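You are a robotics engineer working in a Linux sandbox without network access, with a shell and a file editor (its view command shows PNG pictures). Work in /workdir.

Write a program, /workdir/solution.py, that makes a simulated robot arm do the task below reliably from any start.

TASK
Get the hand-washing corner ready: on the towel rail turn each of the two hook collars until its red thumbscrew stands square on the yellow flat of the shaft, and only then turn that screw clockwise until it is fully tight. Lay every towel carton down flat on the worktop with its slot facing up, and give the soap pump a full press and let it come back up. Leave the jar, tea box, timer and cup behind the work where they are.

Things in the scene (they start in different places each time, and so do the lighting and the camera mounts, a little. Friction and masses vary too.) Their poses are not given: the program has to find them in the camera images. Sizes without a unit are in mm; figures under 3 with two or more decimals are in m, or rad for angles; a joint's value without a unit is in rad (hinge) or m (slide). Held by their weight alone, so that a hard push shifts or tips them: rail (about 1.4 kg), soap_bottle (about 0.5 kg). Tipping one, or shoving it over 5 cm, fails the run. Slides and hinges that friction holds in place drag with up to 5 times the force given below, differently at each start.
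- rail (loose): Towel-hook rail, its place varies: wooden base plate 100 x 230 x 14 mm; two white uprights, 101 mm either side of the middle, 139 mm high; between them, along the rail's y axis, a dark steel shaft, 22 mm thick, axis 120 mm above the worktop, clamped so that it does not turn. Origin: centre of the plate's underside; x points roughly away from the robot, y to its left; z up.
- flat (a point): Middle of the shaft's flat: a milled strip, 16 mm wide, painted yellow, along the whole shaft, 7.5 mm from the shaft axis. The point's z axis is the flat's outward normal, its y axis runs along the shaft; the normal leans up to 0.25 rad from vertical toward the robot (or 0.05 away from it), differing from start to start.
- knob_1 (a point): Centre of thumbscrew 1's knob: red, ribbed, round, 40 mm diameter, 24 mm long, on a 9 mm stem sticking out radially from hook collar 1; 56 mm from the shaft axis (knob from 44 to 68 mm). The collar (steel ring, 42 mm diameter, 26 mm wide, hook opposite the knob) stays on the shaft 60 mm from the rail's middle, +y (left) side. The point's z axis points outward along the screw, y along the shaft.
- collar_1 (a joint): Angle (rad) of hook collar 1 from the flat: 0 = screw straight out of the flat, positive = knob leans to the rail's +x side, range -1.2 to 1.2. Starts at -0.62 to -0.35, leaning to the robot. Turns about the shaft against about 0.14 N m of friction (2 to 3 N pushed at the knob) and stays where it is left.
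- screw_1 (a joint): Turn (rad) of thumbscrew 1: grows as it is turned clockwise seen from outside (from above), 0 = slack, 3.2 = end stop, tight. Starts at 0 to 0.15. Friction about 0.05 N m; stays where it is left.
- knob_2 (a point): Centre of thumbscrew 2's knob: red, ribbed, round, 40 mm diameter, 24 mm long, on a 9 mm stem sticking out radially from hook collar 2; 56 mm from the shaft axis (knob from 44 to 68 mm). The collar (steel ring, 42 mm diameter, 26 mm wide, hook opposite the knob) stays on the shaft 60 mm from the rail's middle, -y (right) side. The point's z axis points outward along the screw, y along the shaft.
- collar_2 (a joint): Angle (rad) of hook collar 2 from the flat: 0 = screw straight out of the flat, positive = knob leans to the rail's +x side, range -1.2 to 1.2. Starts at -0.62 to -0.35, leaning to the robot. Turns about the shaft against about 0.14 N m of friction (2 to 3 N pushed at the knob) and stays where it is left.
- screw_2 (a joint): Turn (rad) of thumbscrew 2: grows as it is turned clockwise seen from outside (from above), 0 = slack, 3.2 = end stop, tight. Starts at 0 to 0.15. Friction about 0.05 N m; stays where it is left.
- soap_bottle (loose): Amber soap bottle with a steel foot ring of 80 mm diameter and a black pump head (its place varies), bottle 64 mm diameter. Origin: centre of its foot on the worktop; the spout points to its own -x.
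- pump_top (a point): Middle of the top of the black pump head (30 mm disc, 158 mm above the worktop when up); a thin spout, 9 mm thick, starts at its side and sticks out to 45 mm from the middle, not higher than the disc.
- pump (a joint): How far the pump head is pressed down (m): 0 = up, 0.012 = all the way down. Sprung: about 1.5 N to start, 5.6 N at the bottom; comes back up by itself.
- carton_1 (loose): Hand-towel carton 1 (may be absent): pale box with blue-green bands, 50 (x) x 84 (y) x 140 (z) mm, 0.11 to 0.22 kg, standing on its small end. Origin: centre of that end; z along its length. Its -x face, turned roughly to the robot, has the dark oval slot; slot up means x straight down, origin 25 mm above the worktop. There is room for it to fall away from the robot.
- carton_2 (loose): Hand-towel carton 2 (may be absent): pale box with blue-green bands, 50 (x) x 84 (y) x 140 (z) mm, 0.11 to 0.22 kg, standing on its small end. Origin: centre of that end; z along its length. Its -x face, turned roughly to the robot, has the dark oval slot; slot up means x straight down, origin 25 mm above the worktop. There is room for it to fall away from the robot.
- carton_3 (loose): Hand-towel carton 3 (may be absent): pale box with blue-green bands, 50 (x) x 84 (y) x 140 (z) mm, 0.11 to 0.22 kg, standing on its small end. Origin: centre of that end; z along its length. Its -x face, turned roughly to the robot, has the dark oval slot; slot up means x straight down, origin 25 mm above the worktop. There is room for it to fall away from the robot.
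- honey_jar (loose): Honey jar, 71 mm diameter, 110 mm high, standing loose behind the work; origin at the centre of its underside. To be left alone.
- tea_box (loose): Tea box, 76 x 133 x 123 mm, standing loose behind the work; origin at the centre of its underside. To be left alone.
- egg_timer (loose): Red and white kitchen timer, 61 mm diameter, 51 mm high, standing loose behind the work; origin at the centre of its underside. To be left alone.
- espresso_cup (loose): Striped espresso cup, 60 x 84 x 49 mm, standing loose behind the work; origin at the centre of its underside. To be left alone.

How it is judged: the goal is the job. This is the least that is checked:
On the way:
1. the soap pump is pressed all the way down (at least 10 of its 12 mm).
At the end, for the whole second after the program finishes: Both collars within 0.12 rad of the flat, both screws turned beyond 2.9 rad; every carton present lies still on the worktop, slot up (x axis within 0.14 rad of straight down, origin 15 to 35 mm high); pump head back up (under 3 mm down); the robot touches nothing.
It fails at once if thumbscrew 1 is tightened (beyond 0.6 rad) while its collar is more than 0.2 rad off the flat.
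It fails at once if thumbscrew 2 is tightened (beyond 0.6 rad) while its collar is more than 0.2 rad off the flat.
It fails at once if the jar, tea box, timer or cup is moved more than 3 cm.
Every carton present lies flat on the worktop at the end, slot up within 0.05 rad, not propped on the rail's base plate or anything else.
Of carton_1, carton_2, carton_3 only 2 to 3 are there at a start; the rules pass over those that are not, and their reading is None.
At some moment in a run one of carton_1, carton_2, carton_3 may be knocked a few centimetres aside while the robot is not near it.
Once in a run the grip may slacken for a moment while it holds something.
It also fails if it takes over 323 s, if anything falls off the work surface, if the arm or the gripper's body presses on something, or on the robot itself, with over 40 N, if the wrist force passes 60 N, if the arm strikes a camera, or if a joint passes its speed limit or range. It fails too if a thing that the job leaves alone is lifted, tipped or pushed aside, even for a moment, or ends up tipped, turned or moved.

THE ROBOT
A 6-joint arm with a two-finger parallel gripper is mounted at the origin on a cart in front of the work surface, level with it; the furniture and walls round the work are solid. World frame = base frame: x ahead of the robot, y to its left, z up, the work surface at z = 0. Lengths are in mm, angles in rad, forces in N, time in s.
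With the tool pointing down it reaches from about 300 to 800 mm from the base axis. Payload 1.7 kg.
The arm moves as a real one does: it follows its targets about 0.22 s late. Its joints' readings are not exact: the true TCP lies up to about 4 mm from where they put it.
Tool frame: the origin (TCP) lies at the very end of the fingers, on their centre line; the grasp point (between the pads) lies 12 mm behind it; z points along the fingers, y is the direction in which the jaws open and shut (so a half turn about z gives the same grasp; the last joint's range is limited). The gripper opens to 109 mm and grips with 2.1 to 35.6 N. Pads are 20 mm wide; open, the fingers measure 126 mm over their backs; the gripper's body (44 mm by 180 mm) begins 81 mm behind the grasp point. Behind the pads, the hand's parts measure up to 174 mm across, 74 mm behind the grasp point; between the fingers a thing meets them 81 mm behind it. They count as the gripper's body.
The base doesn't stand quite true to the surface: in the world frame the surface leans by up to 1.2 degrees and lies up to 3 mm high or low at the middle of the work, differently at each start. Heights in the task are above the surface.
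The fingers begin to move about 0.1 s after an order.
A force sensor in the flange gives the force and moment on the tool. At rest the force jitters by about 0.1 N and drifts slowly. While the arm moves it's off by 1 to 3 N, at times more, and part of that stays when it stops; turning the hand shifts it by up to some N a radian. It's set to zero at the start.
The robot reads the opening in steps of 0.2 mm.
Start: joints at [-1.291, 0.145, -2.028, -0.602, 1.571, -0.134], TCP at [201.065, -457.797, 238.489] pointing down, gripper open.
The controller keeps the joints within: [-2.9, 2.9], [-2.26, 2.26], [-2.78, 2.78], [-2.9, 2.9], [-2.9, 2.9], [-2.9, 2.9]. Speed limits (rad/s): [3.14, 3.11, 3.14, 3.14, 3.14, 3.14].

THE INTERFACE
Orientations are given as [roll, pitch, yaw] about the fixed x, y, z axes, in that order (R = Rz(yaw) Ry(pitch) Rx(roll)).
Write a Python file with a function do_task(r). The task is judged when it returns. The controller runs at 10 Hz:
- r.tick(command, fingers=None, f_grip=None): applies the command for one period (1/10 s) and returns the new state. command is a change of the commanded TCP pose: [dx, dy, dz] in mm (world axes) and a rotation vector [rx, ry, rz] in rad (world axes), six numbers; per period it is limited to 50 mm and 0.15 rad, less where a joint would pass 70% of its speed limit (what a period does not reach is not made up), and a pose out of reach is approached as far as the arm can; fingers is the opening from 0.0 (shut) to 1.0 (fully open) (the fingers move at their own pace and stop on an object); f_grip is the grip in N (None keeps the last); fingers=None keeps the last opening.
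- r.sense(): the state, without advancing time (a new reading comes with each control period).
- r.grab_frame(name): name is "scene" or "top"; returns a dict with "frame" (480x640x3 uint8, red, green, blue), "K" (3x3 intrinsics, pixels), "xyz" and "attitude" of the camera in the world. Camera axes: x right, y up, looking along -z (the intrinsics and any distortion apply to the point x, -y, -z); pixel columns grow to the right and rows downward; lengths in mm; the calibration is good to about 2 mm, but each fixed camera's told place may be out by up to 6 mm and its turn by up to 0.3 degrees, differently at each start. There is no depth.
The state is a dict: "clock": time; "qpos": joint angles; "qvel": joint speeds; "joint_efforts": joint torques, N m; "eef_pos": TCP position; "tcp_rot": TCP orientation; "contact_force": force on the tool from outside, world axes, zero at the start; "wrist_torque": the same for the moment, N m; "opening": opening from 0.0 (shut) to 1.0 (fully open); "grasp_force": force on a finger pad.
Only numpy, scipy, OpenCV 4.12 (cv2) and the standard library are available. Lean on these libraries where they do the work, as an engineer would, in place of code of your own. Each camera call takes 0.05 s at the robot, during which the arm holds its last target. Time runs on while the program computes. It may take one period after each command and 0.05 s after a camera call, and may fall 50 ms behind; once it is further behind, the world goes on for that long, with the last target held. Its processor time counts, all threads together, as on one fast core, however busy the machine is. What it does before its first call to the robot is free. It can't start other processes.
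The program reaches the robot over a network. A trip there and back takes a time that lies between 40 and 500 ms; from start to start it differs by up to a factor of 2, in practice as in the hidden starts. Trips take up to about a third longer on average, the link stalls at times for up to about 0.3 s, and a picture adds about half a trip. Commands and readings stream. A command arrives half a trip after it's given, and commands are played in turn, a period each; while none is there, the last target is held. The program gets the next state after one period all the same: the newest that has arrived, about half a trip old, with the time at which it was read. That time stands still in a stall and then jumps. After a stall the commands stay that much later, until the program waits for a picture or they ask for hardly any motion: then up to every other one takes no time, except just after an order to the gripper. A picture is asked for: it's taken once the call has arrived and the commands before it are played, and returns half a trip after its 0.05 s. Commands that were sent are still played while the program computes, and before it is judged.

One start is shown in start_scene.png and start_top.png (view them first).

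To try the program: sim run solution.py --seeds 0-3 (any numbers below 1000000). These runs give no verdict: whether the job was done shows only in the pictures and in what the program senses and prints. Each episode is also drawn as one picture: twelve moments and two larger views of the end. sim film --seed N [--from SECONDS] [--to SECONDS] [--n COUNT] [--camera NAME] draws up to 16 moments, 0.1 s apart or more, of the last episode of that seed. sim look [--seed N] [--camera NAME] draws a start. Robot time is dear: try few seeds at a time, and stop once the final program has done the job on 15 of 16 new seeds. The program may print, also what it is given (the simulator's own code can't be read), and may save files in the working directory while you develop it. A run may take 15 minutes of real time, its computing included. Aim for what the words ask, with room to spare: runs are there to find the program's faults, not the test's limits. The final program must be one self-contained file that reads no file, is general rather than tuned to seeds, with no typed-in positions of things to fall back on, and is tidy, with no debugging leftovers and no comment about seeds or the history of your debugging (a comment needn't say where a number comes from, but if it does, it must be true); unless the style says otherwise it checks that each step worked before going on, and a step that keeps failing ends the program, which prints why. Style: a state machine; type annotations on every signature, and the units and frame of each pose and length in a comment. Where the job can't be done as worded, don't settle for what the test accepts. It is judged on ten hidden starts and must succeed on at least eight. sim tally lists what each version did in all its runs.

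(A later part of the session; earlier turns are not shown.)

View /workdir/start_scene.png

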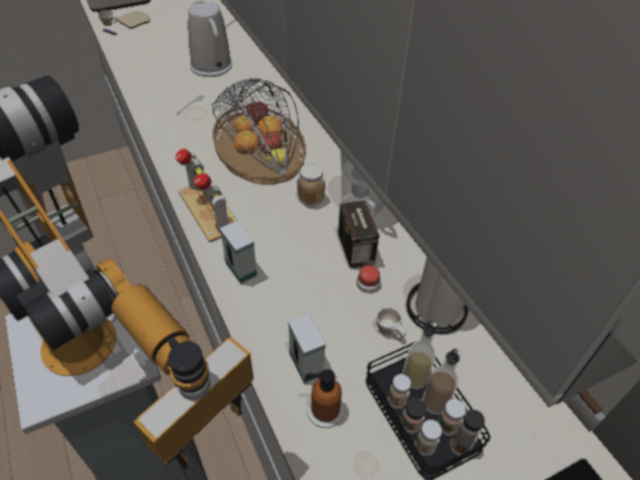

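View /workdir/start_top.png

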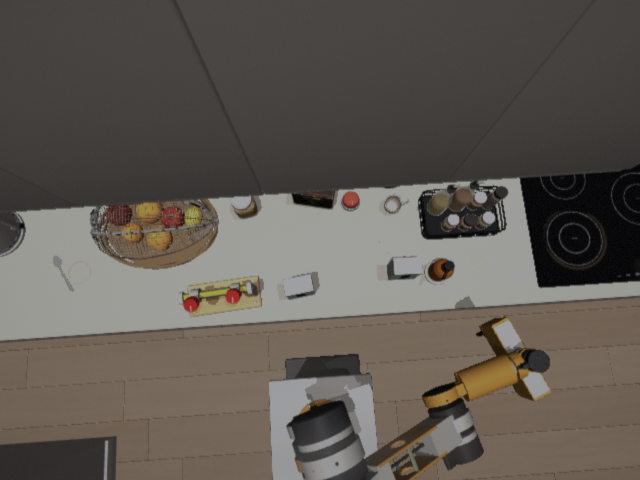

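```bash
cd /workdir; cat > solution.py <<'E'
"""Get the hand-washing corner ready: towel cartons, soap pump, hook collars and thumbscrews.

Lengths are in mm, angles in rad, forces in N and moments in N m. "World" is the robot's base
frame. The rail frame has its origin in the middle of the shaft's axis, y along the shaft and z up.
A "lean" is an angle about the shaft from vertical, positive to the rail's +x side.
"""
from __future__ import annotations

from collections import Counter
from dataclasses import dataclass, replace
from enum import Enum, auto
from functools import cached_property
from itertools import permutations, product
from typing import Any, Callable, Sequence

import cv2
import numpy as np
from scipy.linalg import block_diag
from scipy.ndimage import uniform_filter1d
from scipy.optimize import least_squares, minimize
from scipy.spatial.transform import Rotation
from scipy.special import ndtr

Vec = np.ndarray

# The things, as the task describes them.
SHAFT_HEIGHT = 120.0                    # mm, shaft axis above the worktop
SHAFT_WIDTH = 22.0                      # mm
FLAT_RADIUS = 7.5                       # mm, shaft axis to the flat
FLAT_LEANS = (-0.25, 0.05)              # rad, range of the flat's lean
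COLLAR_START = (-0.62, -0.35)           # rad, range of a collar's first angle from the flat
COLLAR_Y = (60.0, -60.0)                # mm, rail frame
KNOB_RADIUS = 56.0                      # mm, shaft axis to a knob's centre
KNOB_WIDTH = 40.0                       # mm
SCREW_STOP = 3.2                        # rad from slack
PLATE = np.array([100.0, 230.0])        # mm, the base plate along the rail's x and y
CARTON = np.array([50.0, 84.0, 140.0])  # mm, along the carton's x, y and z
PUMP_HEIGHT = 158.0                     # mm, pump head above the worktop
BOTTLE_FOOT = 80.0                      # mm

# Sizes as the sensors show them.
SHAFT_OUTLINE = 10.55                   # mm, half the shaft's width in the view from above
SHAFT_GAP = 17.0                        # mm between the pads when they are shut on the shaft
SLOT_OFFSET = 6.0                       # mm, carton's middle to its slot's, along the carton's z

# The robot.
CAMERAS = ("top", "scene")
PERIOD = 0.1                            # s
REACH = (300.0, 800.0)                  # mm from the base axis, tool pointing down
MAX_OPENING = 109.0                     # mm
PAD_DEPTH = 12.0                        # mm, TCP to the grasp point along the fingers
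WRIST_RANGE = 2.8                       # rad, last joint, short of its limit

# How the work is done.
TRAVEL_HEIGHT = 230.0                   # mm, TCP, world: clear of the knobs and the pump
ACROSS = np.pi / 2                      # rad of tool spin that puts the jaws across the shaft
SLANT = 0.55                            # rad the hand leans along the shaft to turn a collar
SWING = 0.55                            # rad the hand tips a carton before letting it pivot
LIGHT_GRIP, PIVOT_GRIP, GRIP, FIRM_GRIP = 2.1, 7.0, 20.0, 32.0  # N
HOLD_DOWN = 16.0                        # N on a knob while it is turned
STOP_MOMENT = 0.12                      # N m above a screw's running drag
COLLAR_LAG = 0.015                      # rad a gripped collar trails the hand
COLLAR_TOLERANCE = 0.045                # rad from the flat

# The twelve edges of a box with corners at -1 and 1.
EDGE_MIDDLES = np.array([p for p in product((-1, 0, 1), repeat=3) if p.count(0) == 1], float)
EDGE_DIRECTIONS = 1.0 - np.abs(EDGE_MIDDLES)


class StepFailed(Exception):
    """A step did not have the effect it should have had."""


# ---------------------------------------------------------------- geometry

def rot_x(angle: float) -> Rotation:
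    return Rotation.from_rotvec([angle, 0.0, 0.0])


def rot_y(angle: float) -> Rotation:
    return Rotation.from_rotvec([0.0, angle, 0.0])


def rot_z(angle: float) -> Rotation:
    return Rotation.from_rotvec([0.0, 0.0, angle])


def ring(radius: float, height: float, count: int = 12) -> Vec:
    """Points (mm) on a level circle about the z axis."""
    turn = np.linspace(0.0, 2 * np.pi, count, endpoint=False)
    return np.column_stack([radius * np.cos(turn), radius * np.sin(turn), np.full(count, height)])


@dataclass
class Box:
    """A rectangle on the worktop."""
    centre: Vec   # mm, world x and y
    size: Vec     # mm, along its own x and y
    yaw: float    # rad about world z

    def axes(self) -> Vec:
        return rot_z(self.yaw).as_matrix()[:2, :2].T

    def gap(self, other: Box) -> float:
        """Widest separation (mm) along the sides' normals; negative if the two overlap."""
        own, others = self.axes(), other.axes()
        normals = np.vstack([own, others])
        extent = (np.abs(normals @ own.T) @ self.size + np.abs(normals @ others.T) @ other.size) / 2
        return float(np.max(np.abs(normals @ (self.centre - other.centre)) - extent))


@dataclass
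class Rail:
    centre: Vec   # middle of the shaft's axis, mm, world
    yaw: float    # rad about world z
    leans: Vec    # of the two screws, rad

    def frame(self, lean: float = 0.0) -> Rotation:
        """The rail's axes in the world, turned by lean (rad) about the shaft."""
        return rot_z(self.yaw) * rot_y(lean)

    def point(self, along: float, radius: float, lean: float = 0.0) -> Vec:
        """The point (mm, world) along (mm) the shaft and radius (mm) from it at lean (rad)."""
        return self.centre + self.frame(lean).apply([0.0, along, radius])

    def knob(self, index: int) -> Vec:
        """Centre of a knob, mm, world."""
        return self.point(COLLAR_Y[index], KNOB_RADIUS, self.leans[index])


@dataclass
class Strip:
    """The yellow flat in the view from above."""
    ends: Vec     # two pixels on its middle line
    lean: float   # rad
    error: float  # standard error of the lean, rad


@dataclass
class Carton:
    base: Vec     # middle of the face it rests on, mm, world
    yaw: float    # rad about world z
    lying: bool
    score: float = 0.0

    @property
    def size(self) -> Vec:
        """Extent (mm) away from the robot, sideways and upward."""
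        return CARTON[::-1] if self.lying else CARTON

    def footprint(self) -> Box:
        return Box(self.base[:2], self.size[:2], self.yaw)


# ---------------------------------------------------------------- pictures

class View:
    """One calibrated picture. Points are in mm in the world, pixels are (column, row)."""

    def __init__(self, shot: dict[str, Any], shift: Vec) -> None:
        """shift (mm, world) corrects the camera's told place."""
        frame = shot["frame"].astype(np.float32)
        pixels = frame[::4, ::4].reshape(-1, 3)
        grey = pixels.mean(axis=1)
        black, bright = np.percentile(grey, [0.3, 85.0])
        white = np.median(pixels[grey >= bright], axis=0)
        # Haze and tint removed: black is 0 and the pale worktop about 200.
        self.rgb = (200.0 * np.clip(frame - black, 0.0, None) / (white - black)).astype(np.float32)
        self.K = np.asarray(shot["K"], float)
        self.origin = np.asarray(shot["xyz"], float) + shift  # mm, world
        self.axes = Rotation.from_euler("xyz", shot["attitude"]).as_matrix() * [1, -1, -1]

    @cached_property
    def log_rgb(self) -> Vec:
        return np.log(cv2.GaussianBlur(self.rgb, (0, 0), 0.5) + 25.0)

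    def project(self, points: Vec) -> Vec:
        image = (points - self.origin) @ (self.axes @ self.K.T)
        return image[..., :2] / image[..., 2:]

    def ray(self, pixel: Vec) -> Vec:
        """Unit direction (world) in which the pixel looks."""
        direction = self.axes @ np.linalg.solve(self.K, [pixel[0], pixel[1], 1.0])
        return direction / np.linalg.norm(direction)

    def on_plane(self, pixel: Vec, height: float) -> Vec:
        """The point (mm, world) that the pixel shows at height (mm)."""
        direction = self.ray(pixel)
        return self.origin + direction * (height - self.origin[2]) / direction[2]

    def miss(self, pixel: Vec, point: Vec) -> Vec:
        """Shortest vector (mm, world) from the pixel's ray to the point."""
        direction, offset = self.ray(pixel), point - self.origin
        return offset - direction * (offset @ direction)

    def pixel_size(self, point: Vec) -> float:
        """Width (mm) of a pixel at the point."""
        return float((point - self.origin) @ self.axes[:, 2] / self.K[0, 0])

    def sample(self, image: Vec, points: Vec) -> Vec:
        """Interpolated values of an image of this view at the points."""
        pixels = self.project(points).astype(np.float32)
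        grid = pixels.reshape(-1, pixels.shape[-2], 2)
        values = cv2.remap(image, grid, None, cv2.INTER_LINEAR, borderMode=cv2.BORDER_REPLICATE)
        return values.reshape(pixels.shape[:-1] + image.shape[2:])


def level_grid(height: float, step: float) -> Vec:
    """Points (mm, world) step (mm) apart at height (mm), over the part of the world in reach."""
    x, y = np.meshgrid(np.arange(REACH[0] - 80.0, REACH[1], step), np.arange(-600.0, 600.0, step), indexing="ij")
    return np.dstack([x, y, np.full_like(x, height)])


def triangulate(views: Sequence[View], pixels: Sequence[Vec]) -> tuple[Vec, float]:
    """The point (mm, world) nearest to two rays, and the gap (mm) between them."""
    a, b = (view.ray(pixel) for view, pixel in zip(views, pixels))
    s, t = np.linalg.lstsq(np.column_stack([a, -b]), views[1].origin - views[0].origin, rcond=None)[0]
    p, q = views[0].origin + s * a, views[1].origin + t * b
    return (p + q) / 2, float(np.linalg.norm(p - q))


# ---------------------------------------------------------------- seeing the rail

def red_patches(view: View) -> list[Vec]:
    """Centre pixels of the red patches that are about as large as a knob."""
    zoom = 3
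    red, green, blue = cv2.split(view.rgb)
    redness = (red - 1.7 * np.maximum(green, blue)) / (red + 20.0)
    mask = cv2.resize(redness, None, fx=zoom, fy=zoom, interpolation=cv2.INTER_LINEAR) > 0.03
    contours = cv2.findContours(mask.astype(np.uint8), cv2.RETR_EXTERNAL, cv2.CHAIN_APPROX_SIMPLE)[0]
    moments = [cv2.moments(cv2.convexHull(contour)) for contour in contours]
    return [(np.array([m["m10"], m["m01"]]) / m["m00"] + 0.5) / zoom - 0.5
            for m in moments if 70.0 < m["m00"] / zoom ** 2 < 330.0]


def find_knobs(views: Sequence[View]) -> list[Sequence[Vec]]:
    """The pixels of the left and of the right knob's centre in each view."""
    knobs = []
    for pixels in product(*map(red_patches, views)):
        point, gap = triangulate(views, pixels)
        if gap < 30.0 and abs(point[2] - SHAFT_HEIGHT - 0.85 * KNOB_RADIUS) < 45.0:
            knobs.append((point, pixels))
    pairs = [(abs(np.linalg.norm(a[0] - b[0]) - 2 * COLLAR_Y[0]), i, j)
             for (i, a), (j, b) in permutations(enumerate(knobs), 2) if a[0][1] - b[0][1] > COLLAR_Y[0]]
    if not pairs or min(pairs)[0] > 15.0:
        raise StepFailed("the two red knobs are not in view")
    return [knobs[i][1] for i in min(pairs)[1:]]


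def yellowness(rgb: Vec) -> Vec:
    warm = np.minimum(rgb[..., 0], rgb[..., 1])
    return (warm - rgb[..., 2]) / (warm + 20.0)


def fit_profile(across: Vec, along: Vec, rgb: Vec, pixel: float) -> Vec:
    """Fit a blurred wood-steel-yellow-steel-wood profile to pixels across and along (mm) the shaft.

    Returns, in mm, the yellow's middle, its drift per mm along the shaft, its half width and its
    middle's distances to the shaft's near and far outline; last, the blur in pixels.
    """
    channels = rgb @ np.array([[1.0, 0.0, -1.0], [-0.5, 1.0, -0.5], [1 / 3, 1 / 3, 1 / 3]]).T
    knots, spacing = np.linspace(along.min(), along.max(), 11, retstep=True)
    hats = np.clip(1.0 - np.abs(along[:, None] - knots) / spacing, 0.0, None)
    # Wood and paint may change colour along the shaft; the steel is grey and alike on both sides.
    smooth = [0.1 * np.diff(np.eye(len(knots)), axis=0)] * 3
    priors = [block_diag(10.0 * np.eye(2), *smooth)] * 2 + [block_diag([[3.0, -3.0]], *smooth)]

    def misfit(p: Vec, weights: Vec) -> Vec:
        past = [ndtr((across - p[0] - p[1] * along - edge) / (p[5] * pixel)) for edge in (-p[3], -p[2], p[2], p[4])]
        patches = (hats * part[:, None] for part in (1.0 - past[0], past[1] - past[2], past[3]))
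        basis = np.column_stack([past[0] - past[1], past[2] - past[3], *patches]) * weights[:, None]
        errors = []
        for values, prior in zip(channels.T * weights, priors):
            colours = np.linalg.lstsq(np.vstack([basis, prior]), np.pad(values, (0, len(prior))), rcond=None)[0]
            errors.append(basis @ colours - values)
        return np.concatenate(errors)

    fit, trust = np.array([0.0, 0.0, 7.5, 11.0, 11.0, 0.7]), np.ones(len(across))
    for _ in range(3):
        fit = least_squares(misfit, fit, args=(trust,), max_nfev=10, x_scale=[1.0, 0.03, 1.0, 1.0, 1.0, 1.0],
                            bounds=([-4.0, -0.12, 6.0, 8.0, 8.0, 0.3], [4.0, 0.12, 8.0, 14.0, 14.0, 2.0])).x
        error = np.linalg.norm(misfit(fit, trust).reshape(3, -1), axis=0) / trust
        trust = 1.0 / np.hypot(1.0, error / (2.0 * np.median(error)))
    return fit


def fit_strip(top: View, rail: Rail) -> Strip:
    """The yellow strip between the collars, given the rail's rough pose.

    A lean moves the strip across the shaft, so that one dark margin narrows and the other widens.
    """
    turn = rail.frame().as_matrix()
    column, row = top.project(rail.centre).astype(int)
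    columns, rows = np.meshgrid(column + np.arange(-25, 26), row + np.arange(-25, 26))
    rays = np.dstack([columns, rows, np.ones_like(rows)]) @ (turn.T @ top.axes @ np.linalg.inv(top.K)).T
    eye = (top.origin - rail.centre) @ turn  # mm, rail frame
    bearing = float(np.arctan2(eye[0], eye[2]))
    sideways, _, facing = rot_y(bearing).as_matrix().T
    hits = eye + rays * ((FLAT_RADIUS - eye @ facing) / (rays @ facing))[..., None]  # mm, rail frame
    across, along = hits @ sideways, hits[..., 1]

    rgb = top.rgb[rows, columns]
    knob = cv2.dilate((rgb[..., 0] > 2.0 * rgb[..., 1] + 15.0).astype(np.uint8), np.ones((5, 5))) > 0
    usable = (along > -27.0) & (along < 33.0) & ~knob
    yellow = np.clip(yellowness(rgb) - 0.3, 0.0, None) * usable * (np.abs(across) < 20.0)
    if yellow.sum() < 2.0:
        raise StepFailed("the yellow flat is hidden")
    middle = np.average(across, weights=yellow)
    across = across - middle
    pixel = top.pixel_size(rail.centre)
    inside = usable & (np.abs(across) < SHAFT_WIDTH / 2 + 2.0 * pixel)
    shift, drift, _, near, far, _ = fit_profile(across[inside], along[inside], rgb[inside], pixel)
    leans = bearing + np.array([near - SHAFT_OUTLINE, SHAFT_OUTLINE - far]) / FLAT_RADIUS

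    # A shadow beside the shaft passes for steel, so that side counts for less.
    light = rgb.mean(axis=2)
    levels = np.array([[np.median(light[usable & (np.abs(side * across - distance) < 2.0)])
                        for distance in (15.5, 19.0)] for side in (-1, 1)])
    shade = np.clip(0.92 - levels.min(axis=1) / max(levels.max(), 170.0), 0.0, None)
    trust = 1.0 / (0.04 + 0.4 * shade) ** 2
    line = np.array([FLAT_RADIUS * facing + (middle + shift + drift * y) * sideways + [0.0, y, 0.0]
                     for y in (-30.0, 30.0)])  # mm, rail frame
    return Strip(top.project(rail.centre + line @ turn.T), float(np.average(leans, weights=trust)),
                 float(trust.sum() ** -0.5))


def find_rail(views: Sequence[View], flat: float) -> tuple[Rail, Strip]:
    """The rail, fitted in the view from above to its knobs and to its strip at lean flat (rad)."""
    top = views[0]
    knobs = [pixels[0] for pixels in find_knobs(views)]
    left, right = (top.on_plane(pixel, SHAFT_HEIGHT + 0.9 * KNOB_RADIUS) for pixel in knobs)
    middle = np.append((left + right)[:2] / 2, SHAFT_HEIGHT + FLAT_RADIUS)  # mm, world
    yaw = float(np.arctan2(right[0] - left[0], left[1] - right[1]))

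    # A first line for the strip: the middle of the yellow on cuts across the rail.
    along, across = np.meshgrid(np.arange(-26.0, 29.0, 2.0), np.arange(-35.0, 75.0, 0.5), indexing="ij")
    cuts = middle + np.dstack([across, along, np.zeros_like(along)]) @ rot_z(yaw).as_matrix().T
    yellow = yellowness(top.sample(top.rgb, cuts))
    profile = uniform_filter1d(yellow.mean(axis=0), 24)
    peak = int(np.argmax(profile))
    if profile[peak] < 0.3:
        raise StepFailed("the yellow flat is not in view")
    weight = np.clip(yellow - 0.7 * profile[peak], 0.0, None) * (np.abs(across - across[0, peak]) < 14.0) + 1e-9
    rough = top.project((cuts * weight[..., None]).sum(axis=1) / weight.sum(axis=1)[:, None])

    def unpack(p: Vec) -> Rail:
        return Rail(np.array([p[0], p[1], SHAFT_HEIGHT]), float(p[2]), p[3:].copy())

    def residuals(p: Vec, line: Vec, trust: float) -> Vec:
        rail = unpack(p)
        a, b = top.project(np.array([rail.point(y, FLAT_RADIUS, flat) for y in COLLAR_Y]))
        normal = np.array([a[1] - b[1], b[0] - a[0]]) / np.linalg.norm(b - a)
        return np.concatenate([trust * (line - a) @ normal] + [top.project(rail.knob(k)) - knobs[k] for k in (0, 1)])

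    scale = [1.0, 1.0, 0.02, 0.02, 0.02]
    fit = least_squares(residuals, [middle[0] + 15.0, middle[1], yaw, -0.3, -0.3], args=(rough, 0.5),
                        loss="soft_l1", x_scale=scale).x
    strip = fit_strip(top, unpack(fit))
    return unpack(least_squares(residuals, fit, args=(strip.ends, 8.0), x_scale=scale).x), strip


def likely_flat(strips: Sequence[Strip], leans: Vec) -> float:
    """The flat's lean (rad): as seen, weighed against what the unturned screws' leans (rad) allow."""
    seen, error = np.mean([(strip.lean, strip.error) for strip in strips], axis=0)
    grid = np.linspace(FLAT_LEANS[0] - 0.02, FLAT_LEANS[1] + 0.02, 69)
    weight = (1.0 + ((grid - seen) / error) ** 2 / 5.0) ** -3
    for collar in leans[:, None] - grid:
        weight *= ndtr((collar - COLLAR_START[0]) / 0.03) * ndtr((COLLAR_START[1] - collar) / 0.03) + 1e-3
    return float(np.average(grid, weights=weight))


def pointer_turn(top: View, rail: Rail, index: int) -> float:
    """Clockwise turn (rad) of the white pointer on a knob's face from the rail's -x side."""
    turns = np.linspace(-1.5, 2 * np.pi - 1.5, 64, endpoint=False)
    spokes = np.array([[[-r * np.cos(a), r * np.sin(a), 12.0] for r in (7.0, 10.0, 13.0)] for a in turns])
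    points = rail.knob(index) + spokes @ rail.frame(rail.leans[index]).as_matrix().T  # mm, world
    white = top.sample(top.rgb, points)[..., 1:].mean(axis=(1, 2))
    near = np.abs(turns - turns[np.argmax(white)]) < 0.6
    return float(np.average(turns, weights=near * np.clip(white - (white.max() + np.median(white)) / 2, 1e-6, None)))


# ---------------------------------------------------------------- seeing the pump

def find_pump(views: Sequence[View]) -> Vec:
    """Middle of the pump head's top (mm, world): a black disc on an amber bottle."""
    maps = []
    for view in views:
        red, green, blue = cv2.split(view.rgb)
        warm = np.clip(((red - np.maximum(green, blue)) / (red + 25.0) - 0.07) / 0.1, 0.0, 1.0)
        amber = warm * np.clip((green - blue) / (red + 25.0) / 0.06, 0.0, 1.0)
        maps.append((amber, np.clip((160.0 - view.rgb.max(axis=2)) / 70.0, 0.0, 1.0) * (1.0 - warm)))

    def contrast(view: View, image: Vec, places: Vec, radii: tuple[float, float], height: float) -> Vec:
        """Mean on an inner less that on an outer ring (mm) at height (mm) over places (mm, world)."""
        inner, outer = (view.sample(image, places[:, None] + ring(radius, height)).mean(axis=1) for radius in radii)
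        return np.clip(inner - outer, 0.0, None)

    feet = level_grid(0.0, 5.0).reshape(-1, 3)
    feet = feet[feet[:, 0] > REACH[0]]
    score = np.prod([contrast(view, amber, feet, (22.0, 60.0), 55.0)
                     * contrast(view, black, feet, (9.0, 32.0), PUMP_HEIGHT - 4.0)
                     for view, (amber, black) in zip(views, maps)], axis=0)
    if score.max() < 0.06:
        raise StepFailed("the soap pump is not in view")
    feet = feet[np.argmax(score)] + np.array(list(product(range(-10, 11), range(-10, 11), [0])))
    rim = contrast(views[0], maps[0][1], feet, (13.0, 20.0), PUMP_HEIGHT - 6.0)
    return np.average(feet, axis=0, weights=rim >= 0.9 * rim.max()) + [0.0, 0.0, PUMP_HEIGHT]


# ---------------------------------------------------------------- seeing the cartons

def outline_score(view: View, carton: Carton) -> float:
    """Mean contrast (0 to 1) across the carton's visible edges."""
    half, turn = carton.size / 2, rot_z(carton.yaw).as_matrix()
    centre = carton.base + [0.0, 0.0, half[2]]  # mm, world
    visible = (EDGE_MIDDLES * ((view.origin - centre) @ turn) > half).any(axis=1)
    points = EDGE_MIDDLES[visible, None] + np.linspace(-0.85, 0.85, 12)[:, None] * EDGE_DIRECTIONS[visible, None]
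    pixels = view.project(centre + points * half @ turn.T)
    run = pixels[:, -1] - pixels[:, 0]
    length = np.linalg.norm(run, axis=1) + 1e-9
    normal = (run[:, ::-1] * [1, -1] / length[:, None])[:, None]
    sides = [cv2.remap(view.log_rgb, (pixels + k * normal).astype(np.float32), None, cv2.INTER_LINEAR)
             for k in (-1.0, 1.0)]
    contrast = np.linalg.norm(sides[0] - sides[1], axis=2)
    return float(np.average((contrast / (contrast + 0.3)).mean(axis=1), weights=length))


def band_tint(view: View, carton: Carton) -> float:
    """How blue-green (0: grey) the view is along the rims of the carton's two small ends."""
    half, turn = carton.size / 2, rot_z(carton.yaw).as_matrix()
    length = 0 if carton.lying else 2
    centre = carton.base + [0.0, 0.0, half[2]]  # mm, world
    facing = EDGE_MIDDLES * ((view.origin - centre) @ turn) > half
    rims = (EDGE_MIDDLES[:, length] != 0) & np.delete(facing, length, axis=1).any(axis=1)
    points = (EDGE_MIDDLES[rims, None] + np.linspace(-0.7, 0.7, 8)[:, None] * EDGE_DIRECTIONS[rims, None]) * half
    points[..., length] *= 0.9
    red, green, blue = view.sample(view.rgb, centre + points @ turn.T).reshape(-1, 3).T
    return float(np.mean((np.minimum(green, blue) - red) / (green + 20.0)))


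def distinct(cartons: Sequence[Carton], apart: float) -> list[Carton]:
    """Best first, the cartons that lie more than apart (mm) from every better-scoring one."""
    kept: list[Carton] = []
    for carton in sorted(cartons, key=lambda c: -c.score):
        if all(np.linalg.norm(carton.base[:2] - other.base[:2]) > apart for other in kept):
            kept.append(carton)
    return kept


def fit_carton(views: Sequence[View], guess: Carton) -> Carton:
    """Refine a carton's pose on both views, letting them disagree a little along world x."""
    def unpack(p: Vec, side: float) -> Carton:
        """p: shift in world x, y and z, turn at a 50 mm lever, half the disagreement (all mm)."""
        return replace(guess, base=guess.base + p[:3] + [side * p[4], 0.0, 0.0], yaw=guess.yaw + p[3] / 50.0)

    def cost(p: Vec) -> float:
        scores = [outline_score(view, unpack(p, side)) for view, side in zip(views, (1.0, -1.0))]
        return -float(np.mean(scores)) + 1e-4 * p[2] ** 2 + 5e-4 * p[4] ** 2

    fits = []
    for height in (-5.0, 5.0):
        start = np.array([0.0, 0.0, height, 0.0, 0.0])
        options = {"initial_simplex": np.vstack([start, start + 3.0 * np.eye(5)]), "xatol": 0.3, "fatol": 2e-3}
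        fits.append(minimize(cost, start, method="Nelder-Mead", options=options))
    best = min(fits, key=lambda fit: fit.fun)
    return replace(unpack(best.x, 0.0), score=-float(best.fun))


def confirm_cartons(views: Sequence[View], guesses: Sequence[Carton], least: float) -> list[Carton]:
    """The fitted guesses that have an outline scoring at least least, and blue-green bands."""
    fits = [fit_carton(views, guess) for guess in guesses if band_tint(views[1], guess) > -0.1]
    return distinct([c for c in fits if c.score > least and band_tint(views[1], c) > 0.01], 60.0)


def find_standing(views: Sequence[View]) -> list[Carton]:
    """All cartons that stand on a small end: both views show the pale upper end's outline."""
    step = 2.5  # mm
    plane = level_grid(CARTON[2], step)
    images = [view.sample(view.log_rgb, plane) for view in views]
    pale = [(image.min(axis=2) > np.log(135.0)).astype(np.float32) for image in images]
    slopes = [[np.roll(image, 1, axis) - np.roll(image, -1, axis) for axis in (0, 1)] for image in images]
    offsets = np.dstack(np.mgrid[-22:23, -22:23]) * step  # mm, world x and y
    reachable = (np.hypot(plane[..., 0], plane[..., 1]) < REACH[1]) & (plane[..., 0] > REACH[0])
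    peaks = []
    for yaw in np.arange(-0.75, 0.76, 0.15):
        axes = Box(np.zeros(2), CARTON[:2], yaw).axes().astype(np.float32)
        past = np.abs(offsets @ axes.T) - CARTON[:2] / 2
        face = (past < -5.0).all(axis=2) * 1.0
        sides = [np.exp(-(past[..., k] / 3.0) ** 2) * (past[..., 1 - k] < 0.0) for k in (0, 1)]
        score = reachable * 1.0
        for light, (dx, dy) in zip(pale, slopes):
            outline = np.zeros_like(light)
            for (c, s), side in zip(axes, sides):
                contrast = np.sqrt(cv2.transform((c * dx + s * dy) ** 2, np.ones((1, 3))))
                outline += cv2.filter2D(contrast / (contrast + 0.3), -1, side / side.sum()) / 2
            filled = cv2.filter2D(light, -1, face / face.sum()) / 0.95
            score *= cv2.dilate(outline * np.clip(filled, 0.0, 1.0) ** 3, np.ones((3, 3)))
        score = cv2.GaussianBlur(score, (0, 0), 1.0)
        best = (score >= cv2.dilate(score, np.ones((15, 15)))) & (score > 0.03)
        peaks += [Carton(p * [1, 1, 0], float(yaw), False, float(s)) for p, s in zip(plane[best], score[best])]
    return confirm_cartons(views, distinct(peaks, 25.0)[:8], least=0.42)


def find_lying(views: Sequence[View]) -> list[Carton]:
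    """All cartons that lie slot up: from above, a dark oval on a pale face."""
    step = 1.5  # mm
    plane = level_grid(CARTON[0], step)
    light = views[0].sample(views[0].rgb, plane).mean(axis=2)
    surround = cv2.morphologyEx(light, cv2.MORPH_CLOSE, np.ones((31, 31)))
    dark = cv2.morphologyEx((light < 0.7 * surround).astype(np.uint8), cv2.MORPH_CLOSE, np.ones((3, 3)))
    guesses = []
    for contour in cv2.findContours(dark, cv2.RETR_LIST, cv2.CHAIN_APPROX_SIMPLE)[0]:
        corners = cv2.boxPoints(cv2.minAreaRect(contour))[:, ::-1] * step + plane[0, 0, :2]  # mm, world
        short, long = sorted(np.diff(corners[:3], axis=0), key=np.linalg.norm)
        if 20.0 < np.linalg.norm(short) < 36.0 and 64.0 < np.linalg.norm(long) < 86.0:
            away = long * np.copysign(1.0 / np.linalg.norm(long), long[0])
            base = np.append(corners.mean(axis=0) - SLOT_OFFSET * away, 0.0)
            guesses.append(Carton(base, float(np.arctan2(away[1], away[0])), True))
    return confirm_cartons(views, guesses, least=0.35)


def still_there(view: View, carton: Carton) -> bool:
    """Whether the carton's outline fits the view better in its place than a little way off."""
    def best(radii: Sequence[float]) -> float:
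        return max(outline_score(view, replace(carton, base=carton.base + shift))
                   for radius in radii for shift in ring(radius, 0.0))

    return best([0.0, 3.0, 6.0]) > max(0.3, best([16.0, 24.0, 32.0, 40.0, 48.0]))


# ---------------------------------------------------------------- arm

def tool_down(frame: Rotation, spin: float = 0.0) -> Rotation:
    """Tool pointing along the frame's -z, jaws along its y, then turned by spin (rad) about its z."""
    return frame * rot_z(spin) * rot_x(np.pi)


def ramp(duration: float) -> Vec:
    """Shares of a move, one per period, at a top speed that alone would take duration (s)."""
    speed = np.convolve(np.ones(max(1, int(np.ceil(duration / PERIOD)))), np.ones(3))
    return np.cumsum(speed) / speed.sum()


class Arm:
    """Motion of the TCP over the delayed link. Poses are in mm in the world."""

    def __init__(self, robot: Any) -> None:
        self.robot = robot
        self.state: dict[str, Any] = robot.sense()
        self.target_pos, self.target_rot = self.pos, self.rot

    @property
    def pos(self) -> Vec:
        return np.array(self.state["eef_pos"], float)

    @property
    def rot(self) -> Rotation:
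        return Rotation.from_euler("xyz", self.state["tcp_rot"])

    @property
    def force(self) -> Vec:
        """Force on the tool, N, world."""
        return np.array(self.state["contact_force"], float)

    @property
    def moment(self) -> Vec:
        """Moment on the tool, N m, world."""
        return np.array(self.state["wrist_torque"], float)

    @property
    def wrist(self) -> float:
        """Angle of the last joint, rad."""
        return float(self.state["qpos"][5])

    @property
    def opening(self) -> float:
        """Gap between the pads, mm."""
        return float(self.state["opening"]) * MAX_OPENING

    def step(self, pos: Vec | None = None, rot: Rotation | None = None,
             gap: float | None = None, grip: float | None = None) -> bool:
        """Command a pose, a finger gap (mm) and a grip (N) for a period; True on a new reading."""
        pos = self.target_pos if pos is None else np.array(pos, float)
        rot = self.target_rot if rot is None else rot
        clock = self.state["clock"]
        command = np.concatenate([pos - self.target_pos, (rot * self.target_rot.inv()).as_rotvec()])
        fingers = None if gap is None else float(np.clip(gap / MAX_OPENING, 0.0, 1.0))
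        self.state = self.robot.tick(command.tolist(), fingers=fingers, f_grip=grip)
        self.target_pos, self.target_rot = pos, rot
        return bool(self.state["clock"] > clock)

    def hold(self, readings: int) -> tuple[Vec, Vec]:
        """Stand still for some new readings; their mean force (N) and moment (N m), world."""
        seen = []
        while len(seen) < readings:
            if self.step():
                seen.append(np.concatenate([self.force, self.moment]))
        mean = np.mean(seen, axis=0)
        return mean[:3], mean[3:]

    def wait_for(self, done: Callable[[], bool], readings: int) -> bool:
        """Stand still until done holds, for at most so many new readings."""
        for _ in range(readings):
            self.hold(1)
            if done():
                return True
        return False

    def near_target(self, within: float) -> bool:
        """Whether the TCP is within (mm) of its target, a turn counting at a 50 mm lever."""
        turn = (self.rot * self.target_rot.inv()).magnitude()
        return bool(max(np.linalg.norm(self.pos - self.target_pos), 50.0 * turn) < within)

    def glide(self, pos: Vec, rot: Rotation | None = None, speed: float = 250.0) -> None:
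        """Send a straight move to pos (mm, world) at up to speed (mm/s) and 1.1 rad/s."""
        start, start_rot = self.target_pos, self.target_rot
        turn = np.zeros(3) if rot is None else (rot * start_rot.inv()).as_rotvec()
        for share in ramp(max(np.linalg.norm(pos - start) / speed, np.linalg.norm(turn) / 1.1)):
            self.step(start + share * (pos - start), Rotation.from_rotvec(share * turn) * start_rot)

    def move(self, pos: Vec, rot: Rotation | None = None, speed: float = 250.0, within: float = 0.6) -> None:
        """Go through free space to pos (mm, world) and arrive about within (mm) of it."""
        rot = self.target_rot if rot is None else rot
        for slack in (0.0, 1.0, 2.0):
            self.glide(pos, rot, speed)
            if self.wait_for(lambda: self.near_target(within), 18) or self.near_target(within + slack):
                return
            if np.linalg.norm(self.force) > 25.0:
                break
            # Commands are increments, so an error that lasts is made up from the reading.
            self.target_pos, self.target_rot = self.pos, self.rot
        raise StepFailed(f"the arm did not reach {np.round(pos)} mm")

    def rise(self, height: float) -> None:
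        """Go straight up to height (mm, world) if the TCP is below it."""
        if self.target_pos[2] < height:
            self.glide(np.append(self.target_pos[:2], height))

    def travel(self, pos: Vec, rot: Rotation, height: float = TRAVEL_HEIGHT, speed: float = 300.0) -> None:
        """Send a move up to height (mm), across to above pos (mm, world) and round to rot."""
        self.rise(height)
        goal = np.append(pos[:2], max(height, pos[2]))
        if np.linalg.norm(goal - self.target_pos) > 450.0:
            # A long move bends away from the base and passes the middle of the wrist's range.
            middle = (goal + self.target_pos) / 2
            middle[:2] *= max(1.0, 1.35 * REACH[0] / np.linalg.norm(middle[:2]))
            self.glide(middle, tool_down(rot_z(0.0)))
        self.glide(goal, rot, speed)

    def feel_down(self, lowest: float, push: float, pace: float) -> bool:
        """Creep down at pace (mm/s) until pushed back with push (N); False at height lowest (mm)."""
        free = self.hold(3)[0][2]
        while self.target_pos[2] > lowest:
            # The target never gets far ahead of the last reading, which bounds the force.
            ahead = self.pos[2] - self.target_pos[2] > 2.2
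            self.step(self.target_pos - [0.0, 0.0, 0.04 if ahead else pace * PERIOD])
            if self.force[2] - free > push and self.hold(4)[0][2] - free > push:
                return True
        return False

    def open_to(self, gap: float) -> None:
        """Open the fingers to gap (mm) and wait for them."""
        self.step(gap=gap, grip=GRIP)
        if not self.wait_for(lambda: abs(self.opening - gap) < 3.0, 25):
            raise StepFailed("the fingers did not open")

    def close_on(self, width: float, grip: float, pace: float = 40.0) -> None:
        """Close at pace (mm/s) with grip (N) on a thing of width (mm)."""
        for gap in np.arange(self.opening, width - 8.0, -pace * PERIOD):
            self.step(gap=gap, grip=grip)
        self.step(gap=0.0, grip=grip)
        self.wait_for(lambda: self.state["grasp_force"] > 0.7 * grip or self.opening < width - 8.0, 20)
        if self.opening < width - 6.0 or (grip > LIGHT_GRIP and self.opening > width + 10.0):
            raise StepFailed(f"the fingers stopped {self.opening:.0f} mm apart on a thing {width:.0f} mm wide")

    def centre_on(self, width: float, gap: float) -> Vec:
        """The TCP position (mm, world) that centres the jaws on a thing of width (mm) between them.

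        With the lightest grip the first finger to touch stops both. What is left of the opening
        says how far off the hand is, and the force says which way. The fingers end gap (mm) apart.
        """
        axis = self.target_rot.apply([0.0, 1.0, 0.0])
        for _ in range(4):
            free = self.hold(3)[0]
            self.close_on(width, LIGHT_GRIP)
            self.hold(2)
            push = (self.hold(3)[0] - free) @ axis
            off = np.sign(push) * max(0.0, self.opening - width) / 2
            centre = self.pos + off * axis
            self.open_to(gap)
            if abs(off) < 1.0:
                return centre
            self.move(centre, speed=60.0)
        raise StepFailed("the fingers could not be centred")

    def back_off(self) -> None:
        """Let go and withdraw along the fingers, then upward."""
        if self.opening > 2.0:
            self.step(gap=self.opening + 25.0, grip=GRIP)
        self.hold(12)
        self.target_pos, self.target_rot = self.pos, self.rot
        if self.pos[2] < TRAVEL_HEIGHT - 20.0:
            self.glide(self.pos - self.rot.apply([0.0, 0.0, 35.0]), speed=80.0)
        self.rise(TRAVEL_HEIGHT)


# ---------------------------------------------------------------- the job

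class State(Enum):
    SURVEY = auto()
    LAY_CARTON = auto()
    CHECK_CARTONS = auto()
    FEEL_RAIL = auto()
    PRESS_PUMP = auto()
    TURN_COLLARS = auto()
    CHECK_RAIL = auto()
    TIGHTEN_SCREW = auto()
    FINAL_CHECK = auto()
    DONE = auto()


# After these fail the scene is looked at again; any other state is simply tried again.
AFTER_FAILURE = {State.LAY_CARTON: State.CHECK_CARTONS, State.TURN_COLLARS: State.CHECK_RAIL,
                 State.TIGHTEN_SCREW: State.CHECK_RAIL}
MOST_FAILURES = 3   # of one state
MOST_VISITS = {State.LAY_CARTON: 8, State.TURN_COLLARS: 5, State.TIGHTEN_SCREW: 6}


@dataclass
class Screw:
    turn: float = 0.075   # rad from slack: mid-range at the start, later as its pointer shows
    drag: float = 0.25    # N m to keep it turning
    tried: bool = False
    stop_felt: bool = False

    @property
    def tight(self) -> bool:
        return self.turn > SCREW_STOP - (0.12 if self.stop_felt else 0.0)


class Job:
    """The state machine. Each state does one step, checks it and names the next state."""

    def __init__(self, robot: Any) -> None:
        self.robot = robot
        self.arm = Arm(robot)
        self.park = (self.arm.pos, self.arm.rot)  # mm, world: the start hides no work from the cameras
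        self.shifts = np.zeros((2, 3))            # correction of each camera's place, mm, world
        self.felt = np.zeros(3)                   # felt minus seen place of the rail, mm, world
        self.flat = float(np.mean(FLAT_LEANS))    # lean of the flat, rad
        self.strips: list[Strip] = []
        self.rail = Rail(np.zeros(3), 0.0, np.zeros(2))
        self.screws = [Screw(), Screw()]
        self.pump = np.zeros(3)                   # top of the pump head, mm, world
        self.pressed = False
        self.standing: list[Carton] = []
        self.lying: list[Carton] = []
        self.carton_count = 2                     # the most seen at one time, and never under two
        self.knocked = False

    def run(self) -> None:
        steps: dict[State, Callable[[], State]] = {
            State.SURVEY: self.survey,
            State.LAY_CARTON: self.lay_carton,
            State.CHECK_CARTONS: self.check_cartons,
            State.FEEL_RAIL: self.feel_rail,
            State.PRESS_PUMP: self.press_pump,
            State.TURN_COLLARS: self.turn_collars,
            State.CHECK_RAIL: self.check_rail,
            State.TIGHTEN_SCREW: self.tighten_screw,
            State.FINAL_CHECK: self.final_check,
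        }
        visits: Counter[State] = Counter()
        failures: Counter[State] = Counter()
        state = State.SURVEY
        while state is not State.DONE:
            visits[state] += 1
            if visits[state] > MOST_VISITS.get(state, np.inf):
                print(f"Stopped: {state.name} keeps failing, as the pictures never show it done.")
                return
            try:
                state = steps[state]()
            except StepFailed as failure:
                failures[state] += 1
                self.arm.back_off()
                if failures[state] > MOST_FAILURES:
                    print(f"Stopped: {state.name} keeps failing: {failure}.")
                    return
                print(f"{state.name} failed, trying again: {failure}.")
                state = AFTER_FAILURE.get(state, state)
        print(f"Done: {len(self.lying)} cartons lie slot up; pump pressed and released; "
              f"collars {np.round(self.rail.leans - self.flat, 3)} rad from the flat (lean {self.flat:.3f}); "
              f"screws at {[round(screw.turn, 2) for screw in self.screws]} rad, "
              f"end stops felt: {[screw.stop_felt for screw in self.screws]}.")

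    # -------- looking

    def picture(self, camera: int) -> View:
        return View(self.robot.grab_frame(CAMERAS[camera]), self.shifts[camera])

    def look(self) -> list[View]:
        """The view from above and the slanting one, with the arm out of the way."""
        if np.linalg.norm(self.arm.target_pos - self.park[0]) > 15.0:
            self.arm.travel(*self.park)
            self.arm.move(*self.park, within=10.0)
        return [self.picture(camera) for camera in range(len(CAMERAS))]

    def see_rail(self, views: Sequence[View]) -> tuple[Rail, Strip]:
        """Update the rail from the views; returns it as seen, without the felt correction."""
        seen, strip = find_rail(views, self.flat)
        self.rail = replace(seen, centre=seen.centre + self.felt)
        return seen, strip

    def see_cartons(self, views: Sequence[View]) -> None:
        self.lying = find_lying(views)
        taken = [self.plate(), self.bottle()] + [carton.footprint() for carton in self.lying]
        self.standing = [carton for carton in find_standing(views)
                         if all(carton.footprint().gap(box) > -15.0 for box in taken)][:3 - len(self.lying)]
        self.carton_count = max(self.carton_count, len(self.standing) + len(self.lying))

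    def survey(self) -> State:
        """Make the two cameras agree at the knobs, and find everything."""
        views = self.look()
        rail = find_rail(views, self.flat)[0]
        miss = np.mean([views[1].miss(pixels[1], rail.knob(k)) for k, pixels in enumerate(find_knobs(views))], axis=0)
        shifts = np.array([np.zeros(3), miss]) - [miss[0] / 2, 0.0, 0.0]  # mm, world
        for view, shift in zip(views, shifts):
            view.origin += shift
        self.shifts += shifts
        self.strips = [self.see_rail(views)[1]]
        self.pump = find_pump(views)
        self.see_cartons(views)
        # A knock can topple a standing carton off the worktop, so the cartons come first.
        return State.LAY_CARTON if self.standing else State.CHECK_CARTONS

    # -------- cartons

    def plate(self) -> Box:
        return Box((self.rail.centre - self.felt)[:2], PLATE, self.rail.yaw)

    def bottle(self) -> Box:
        return Box(self.pump[:2], np.full(2, BOTTLE_FOOT), 0.0)

    def other_cartons(self, carton: Carton) -> list[Box]:
        return [other.footprint() for other in self.standing + self.lying if other is not carton]

    def plan_bed(self, carton: Carton) -> Carton:
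        """Where to lay a standing carton: over its own place, straightened, clear of its neighbours."""
        boxes = [self.plate(), self.bottle()] + self.other_cartons(carton)

        def bed(aside: float, turn: float) -> Carton:
            """The carton laid aside (mm) to its left, turned by turn (rad)."""
            offset = rot_z(carton.yaw + turn).apply([CARTON[0] / 2, aside, 0.0])
            return Carton(carton.base * [1, 1, 0] + offset, carton.yaw + turn, lying=True)

        def cost(choice: tuple[float, float]) -> float:
            place = bed(*choice)
            crowding = sum(max(0.0, 45.0 - place.footprint().gap(box)) ** 2 for box in boxes)
            return crowding + 0.3 * choice[0] ** 2 + 300.0 * choice[1] ** 2 + 3000.0 * place.yaw ** 2

        return bed(*min(product(np.linspace(-24.0, 24.0, 7), np.linspace(-0.5, 0.5, 11)), key=cost))

    def lay_carton(self) -> State:
        """Grip the nearest standing carton near its top, tip it, and lower it about its far edge."""
        arm = self.arm
        carton = min(self.standing, key=lambda c: abs(c.base[1] - arm.target_pos[1]))
        bed = self.plan_bed(carton)
        held = np.array([-4.0, 0.0, CARTON[2] - 22.0])                    # grasp point, mm, carton frame
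        grasp = carton.base * [1, 1, 0] + rot_z(carton.yaw).apply(held)   # mm, world
        edge = bed.base - rot_z(bed.yaw).apply([CARTON[2] / 2, 0.0, 0.0])  # pivot, mm, world

        def on_arc(tip: float) -> Vec:
            """Grasp point (mm, world) with the carton tipped by tip (rad) about its far edge."""
            return edge + (rot_z(bed.yaw) * rot_y(tip)).apply(held - [CARTON[0] / 2, 0.0, 0.0])

        def carry(point: Vec, yaw: float, pitch: float, grip: float) -> None:
            """One period with the grasp point at point (mm, world), the hand at yaw and pitch (rad)."""
            tool = tool_down(rot_z(yaw) * rot_y(pitch))
            arm.step(point + tool.apply([0.0, 0.0, PAD_DEPTH]), tool, grip=grip)

        # The fingers come from the slot side: a miss then nudges the carton and cannot jam on it.
        front = grasp + rot_z(carton.yaw).apply([-44.0, 0.0, -PAD_DEPTH])  # TCP, mm, world
        arm.step(gap=MAX_OPENING)
        arm.travel(front, tool_down(rot_z(carton.yaw)), height=PUMP_HEIGHT + 22.0)
        arm.move(arm.target_pos, within=12.0)
        if not self.knocked and not still_there(self.picture(1), carton):
            self.knocked = True
            raise StepFailed("the carton is no longer where it was seen")
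        arm.glide(front, speed=200.0)
        arm.glide(grasp - [0.0, 0.0, PAD_DEPTH], speed=120.0)
        arm.hold(1)
        arm.close_on(CARTON[1], GRIP, pace=120.0)

        # Up to SWING the hand turns with the carton; from there the carton pivots between the pads.
        for share in ramp(0.7):
            lift = 10.0 * np.sqrt(abs(np.sin(np.pi * share)))  # mm
            carry(grasp + share * (on_arc(SWING) - grasp) + [0.0, 0.0, lift],
                  carton.yaw + share * (bed.yaw - carton.yaw), share * SWING, GRIP)
        for share in ramp(1.4):
            carry(on_arc(SWING + share * (np.pi / 2 - SWING)) - [0.0, 0.0, 5.0 * share],
                  bed.yaw, (1.0 - share) * SWING, PIVOT_GRIP)
        arm.wait_for(lambda: arm.near_target(3.0), 12)
        if abs(arm.opening - CARTON[1]) > 6.0:
            raise StepFailed("the carton slipped out of the fingers")
        arm.step(gap=MAX_OPENING, grip=GRIP)
        arm.hold(3)
        self.standing = [other for other in self.standing if other is not carton]
        self.lying.append(bed)
        return State.LAY_CARTON if self.standing else State.CHECK_CARTONS

    def check_cartons(self) -> State:
        views = self.look()
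        self.see_rail(views)
        self.see_cartons(views)
        if self.standing:
            return State.LAY_CARTON
        return State.CHECK_RAIL if self.pressed else State.FEEL_RAIL

    # -------- pump

    def press_pump(self) -> State:
        """Press the head to its stop with shut fingers, and feel the spring bring it back."""
        arm = self.arm
        # Only part of the offset felt at the rail holds this far from it.
        top = self.pump + self.felt * [0.7, 0.7, 0.0]  # mm, world
        arm.step(gap=0.0, grip=GRIP)
        arm.travel(top, tool_down(rot_z(0.0)))
        arm.move(top + [0.0, 0.0, 16.0], speed=150.0, within=1.5)
        if not arm.feel_down(PUMP_HEIGHT - 35.0, push=11.0, pace=6.0):
            raise StepFailed("the fingers did not meet the pump head")
        arm.hold(3)
        bottom = arm.pos  # mm, world
        arm.glide(bottom + [0.0, 0.0, 9.5], speed=15.0)
        arm.wait_for(lambda: arm.near_target(0.7), 15)
        sprung = arm.hold(4)[0][2]
        arm.move(bottom + [0.0, 0.0, 22.0], speed=15.0, within=1.5)
        if sprung - arm.hold(4)[0][2] < 0.6:
            raise StepFailed("the pump head did not follow the fingers up through its stroke")
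        self.pressed = True
        return State.TURN_COLLARS

    # -------- rail

    def feel_rail(self) -> State:
        """Touch a knob and the shaft to learn how the arm's reckoning differs from the camera's."""
        arm, rail = self.arm, self.rail
        tcp = rail.knob(1) - [0.0, 0.0, PAD_DEPTH - 2.0]  # mm, world
        arm.step(gap=76.0)
        arm.travel(tcp, tool_down(rail.frame()))
        arm.move(tcp + [0.0, 0.0, 50.0], within=3.0)
        arm.move(tcp, speed=80.0)
        knob = arm.centre_on(KNOB_WIDTH, gap=64.0)  # mm, world

        arm.travel(rail.centre, tool_down(rail.frame(), ACROSS), speed=120.0)
        arm.move(rail.point(0.0, KNOB_RADIUS), within=3.0)
        arm.move(rail.point(0.0, -PAD_DEPTH - 2.0), speed=80.0)
        shaft = arm.centre_on(SHAFT_GAP, gap=40.0)  # mm, world
        arm.move(np.append(shaft[:2], SHAFT_HEIGHT + 24.0), speed=120.0, within=2.0)
        arm.step(gap=0.0, grip=GRIP)
        if not arm.feel_down(SHAFT_HEIGHT - 14.0, push=4.0, pace=4.0):
            raise StepFailed("the fingers did not meet the shaft")
        shaft[2] = arm.pos[2] - FLAT_RADIUS

        # Even a light touch can slide the rail, so compare with where it is seen afterwards.
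        views = self.look()
        seen, strip = self.see_rail(views)
        self.flat = likely_flat(self.strips + [strip], seen.leans)
        seen = self.see_rail(views)[0]
        offset = seen.frame().inv().apply(shaft - seen.centre)  # mm, rail frame
        offset[1] = seen.frame().inv().apply(knob - seen.knob(1))[1]
        if np.linalg.norm(offset) > 25.0:
            raise StepFailed("the rail is not felt where it is seen")
        self.felt = seen.frame().apply(offset)
        self.rail = replace(seen, centre=seen.centre + self.felt)
        return State.PRESS_PUMP

    def off_flat(self) -> list[int]:
        return [k for k in (0, 1) if abs(self.rail.leans[k] - self.flat) > COLLAR_TOLERANCE]

    def turn_collars(self) -> State:
        """Grip each knob with the jaws across the shaft and roll it about the shaft onto the flat.

        A firm grip turns the collar with a moment, where a push could tip the rail. The hand
        slants along the shaft so that the elbow need not fold up.
        """
        arm, rail = self.arm, self.rail

        def pose(index: int, lean: float, back: float = 0.0) -> tuple[Vec, Rotation]:
            """TCP pose (mm, world) on a knob at lean (rad), drawn back (mm) along the fingers."""
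            tool = tool_down(rail.frame(lean) * rot_x(-SLANT), ACROSS)
            knob = rail.point(COLLAR_Y[index], KNOB_RADIUS, lean)
            return knob + tool.apply([0.0, 0.0, PAD_DEPTH - 2.0 - back]), tool

        for index in self.off_flat():
            start = rail.leans[index]
            goal = self.flat + np.copysign(COLLAR_LAG, self.flat - start)
            arm.step(gap=70.0)
            arm.travel(*pose(index, start, back=45.0), speed=120.0)
            arm.move(*pose(index, start, back=45.0), speed=100.0, within=3.0)
            arm.move(*pose(index, start), speed=60.0)
            free = arm.hold(3)[0]
            arm.close_on(KNOB_WIDTH, GRIP / 2)
            arm.step(grip=FIRM_GRIP)
            arm.hold(3)
            for share in ramp(abs(goal - start) / 0.2):
                arm.step(*pose(index, start + share * (goal - start)))
                if np.linalg.norm(arm.force - free) > 32.0:
                    raise StepFailed("the collar is jammed")
            arm.hold(10)
            arm.open_to(70.0)
            arm.glide(*pose(index, goal, back=45.0), speed=120.0)
        return State.CHECK_RAIL

    def check_rail(self) -> State:
        """A screw is only turned right after its collar has been seen square on the flat."""
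        views = self.look()
        seen = self.see_rail(views)[0]
        for index, screw in enumerate(self.screws):
            if screw.tried:
                screw.turn = pointer_turn(views[0], seen, index)
        if self.off_flat():
            return State.TURN_COLLARS
        return State.FINAL_CHECK if all(screw.tight for screw in self.screws) else State.TIGHTEN_SCREW

    def tighten_screw(self) -> State:
        """Grip a slack screw's knob and turn it clockwise until its end stop is felt."""
        arm = self.arm
        index = next(k for k in (0, 1) if not self.screws[k].tight)
        screw, frame = self.screws[index], self.rail.frame(self.flat)
        axis = frame.apply([0.0, 0.0, 1.0])  # outward along the screw, world
        tcp = self.rail.point(COLLAR_Y[index], KNOB_RADIUS - PAD_DEPTH + 2.0, self.flat)  # mm, world
        # The jaws start, and after half a turn end, across the shaft, which keeps the screw square.
        arm.step(gap=66.0)
        arm.travel(tcp + 50.0 * axis, tool_down(frame, ACROSS))
        arm.move(tcp + 50.0 * axis, within=3.0)
        arm.move(tcp, speed=80.0)
        free, free_moment = arm.hold(3)
        arm.close_on(KNOB_WIDTH, FIRM_GRIP)
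        start, depth = arm.wrist, 0.0  # rad; mm along the fingers
        moments: list[float] = []      # N m against the turn

        def twist(turn: float) -> None:
            """One period at turn (rad), leaning on the knob so that the rail does not turn with it."""
            nonlocal depth
            depth = float(np.clip(depth + 0.011 * (HOLD_DOWN - (arm.force - free) @ axis), -2.0, 5.0))
            if arm.step(tcp - depth * axis, tool_down(frame, ACROSS - turn)):
                moments.append(float((arm.moment - free_moment) @ axis))

        screw.tried, screw.stop_felt = True, False
        left = max(0.0, SCREW_STOP - screw.turn)  # rad
        while len(moments) < 15:
            twist(0.0)
        turned = left - 0.2 if left > 1.0 else 0.0  # rad that can be turned briskly
        if turned:
            for share in ramp(turned / 0.7):
                twist(share * turned)
            screw.drag = float(np.median(moments[-10:]))
        for _ in range(250):
            if screw.stop_felt or arm.wrist - start > left + 0.2 or arm.wrist > WRIST_RANGE:
                break
            turned += 0.001 if turned - (arm.wrist - start) > 0.035 else 0.007
            twist(turned)
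            screw.stop_felt = min(moments[-2:]) > screw.drag + STOP_MOMENT
        arm.open_to(60.0)
        arm.glide(tcp + 50.0 * axis, speed=120.0)
        return State.CHECK_RAIL

    def final_check(self) -> State:
        """All cartons must still lie slot up, and none on the base plate or on another."""
        self.see_cartons(self.look())
        if self.standing:
            return State.LAY_CARTON
        if len(self.lying) < self.carton_count:
            raise StepFailed("a carton neither stands nor lies slot up")
        for carton in self.lying:
            if any(carton.footprint().gap(box) < -8.0 for box in [self.plate()] + self.other_cartons(carton)):
                raise StepFailed("a carton is propped on something")
        return State.DONE


def do_task(r: Any) -> None:
    Job(r).run()
E
cat > dev/wrap.py <<'E'


# ---- dev tracing
TRACE,SHOTS=[],[]
_step=Arm.step
def step(self,*a,**k):
    o=_step(self,*a,**k);TRACE.append([self.state['clock'],*self.pos,*self.target_pos,*self.force,*self.moment,self.opening,self.state['grasp_force'],*self.state['qpos']]);return o
Arm.step=step
def picture(self,c):
    sh=self.robot.grab_frame(CAMERAS[c]);SHOTS.append((self.arm.state['clock'],c,sh,self.shifts[c].copy()));return View(sh,self.shifts[c])
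Job.picture=picture
def tr(name):
    f=getattr(Job,name)
    def g(self):
        n=len(TRACE);o=f(self);T=np.array(TRACE[n:] or [[0]*21]);x=''
        if name in('survey','feel_rail','check_rail'):x=f'rail {self.rail.centre-self.felt} {self.rail.yaw:.3f} off {self.rail.leans-self.flat} flat {self.flat:.3f} felt {self.felt} {[round(s.turn,2) for s in self.screws]}'
        if name=='survey':x+=str(self.strips[0].lean)[:6]
        if name in('survey','check_cartons','final_check'):x+=str([(c.base.round().tolist(),round(c.yaw,2),round(c.score,2),c.lying) for c in self.standing+self.lying])
        if name=='tighten_screw':x=str([(round(s.drag,2),s.stop_felt) for s in self.screws])
        print(round(self.arm.state['clock']),name,'F',np.linalg.norm(T[:,7:10],axis=1).max().round(),'q3',T[:,17].min().round(2),x);return o
    setattr(Job,name,g)
for n in 'survey lay_carton check_cartons feel_rail press_pump turn_collars check_rail tighten_screw final_check'.split():tr(n)
def do_task(r):
    import pickle
    np.set_printoptions(precision=2,suppress=True,linewidth=170)
    try: Job(r).run()
    finally:
        k=int(abs(SHOTS[0][2]['xyz'][0])*1000);print('id',k)
        pickle.dump((np.array(TRACE),SHOTS),open(f'/workdir/data/r{k}.pkl','wb'))
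E
cat solution.py dev/wrap.py > dev/full.py; cd dev; cat > tv.py <<'E'
import sys;sys.path.insert(0,'..')
from common import *
from solution import *
import time
cv2.setNumThreads(1)
class R:
    def __init__(s,d):s.d=d
    def sense(s):return s.d['s']
    def grab_frame(s,n):return s.d[n]
for i in range(16):
    j=Job(R(load(i)));t=time.process_time();j.survey()
    print(i,len(j.standing),len(j.lying),round(time.process_time()-t,2),j.pump,j.rail.leans,round(j.rail.yaw,3),np.array([j.strips[0].lean,likely_flat(j.strips,j.rail.leans)]))
E
OMP_NUM_THREADS=1 python3 tv.py; cd ..; python3 -m pyflakes solution.py; awk 'length>120' solution.py
```

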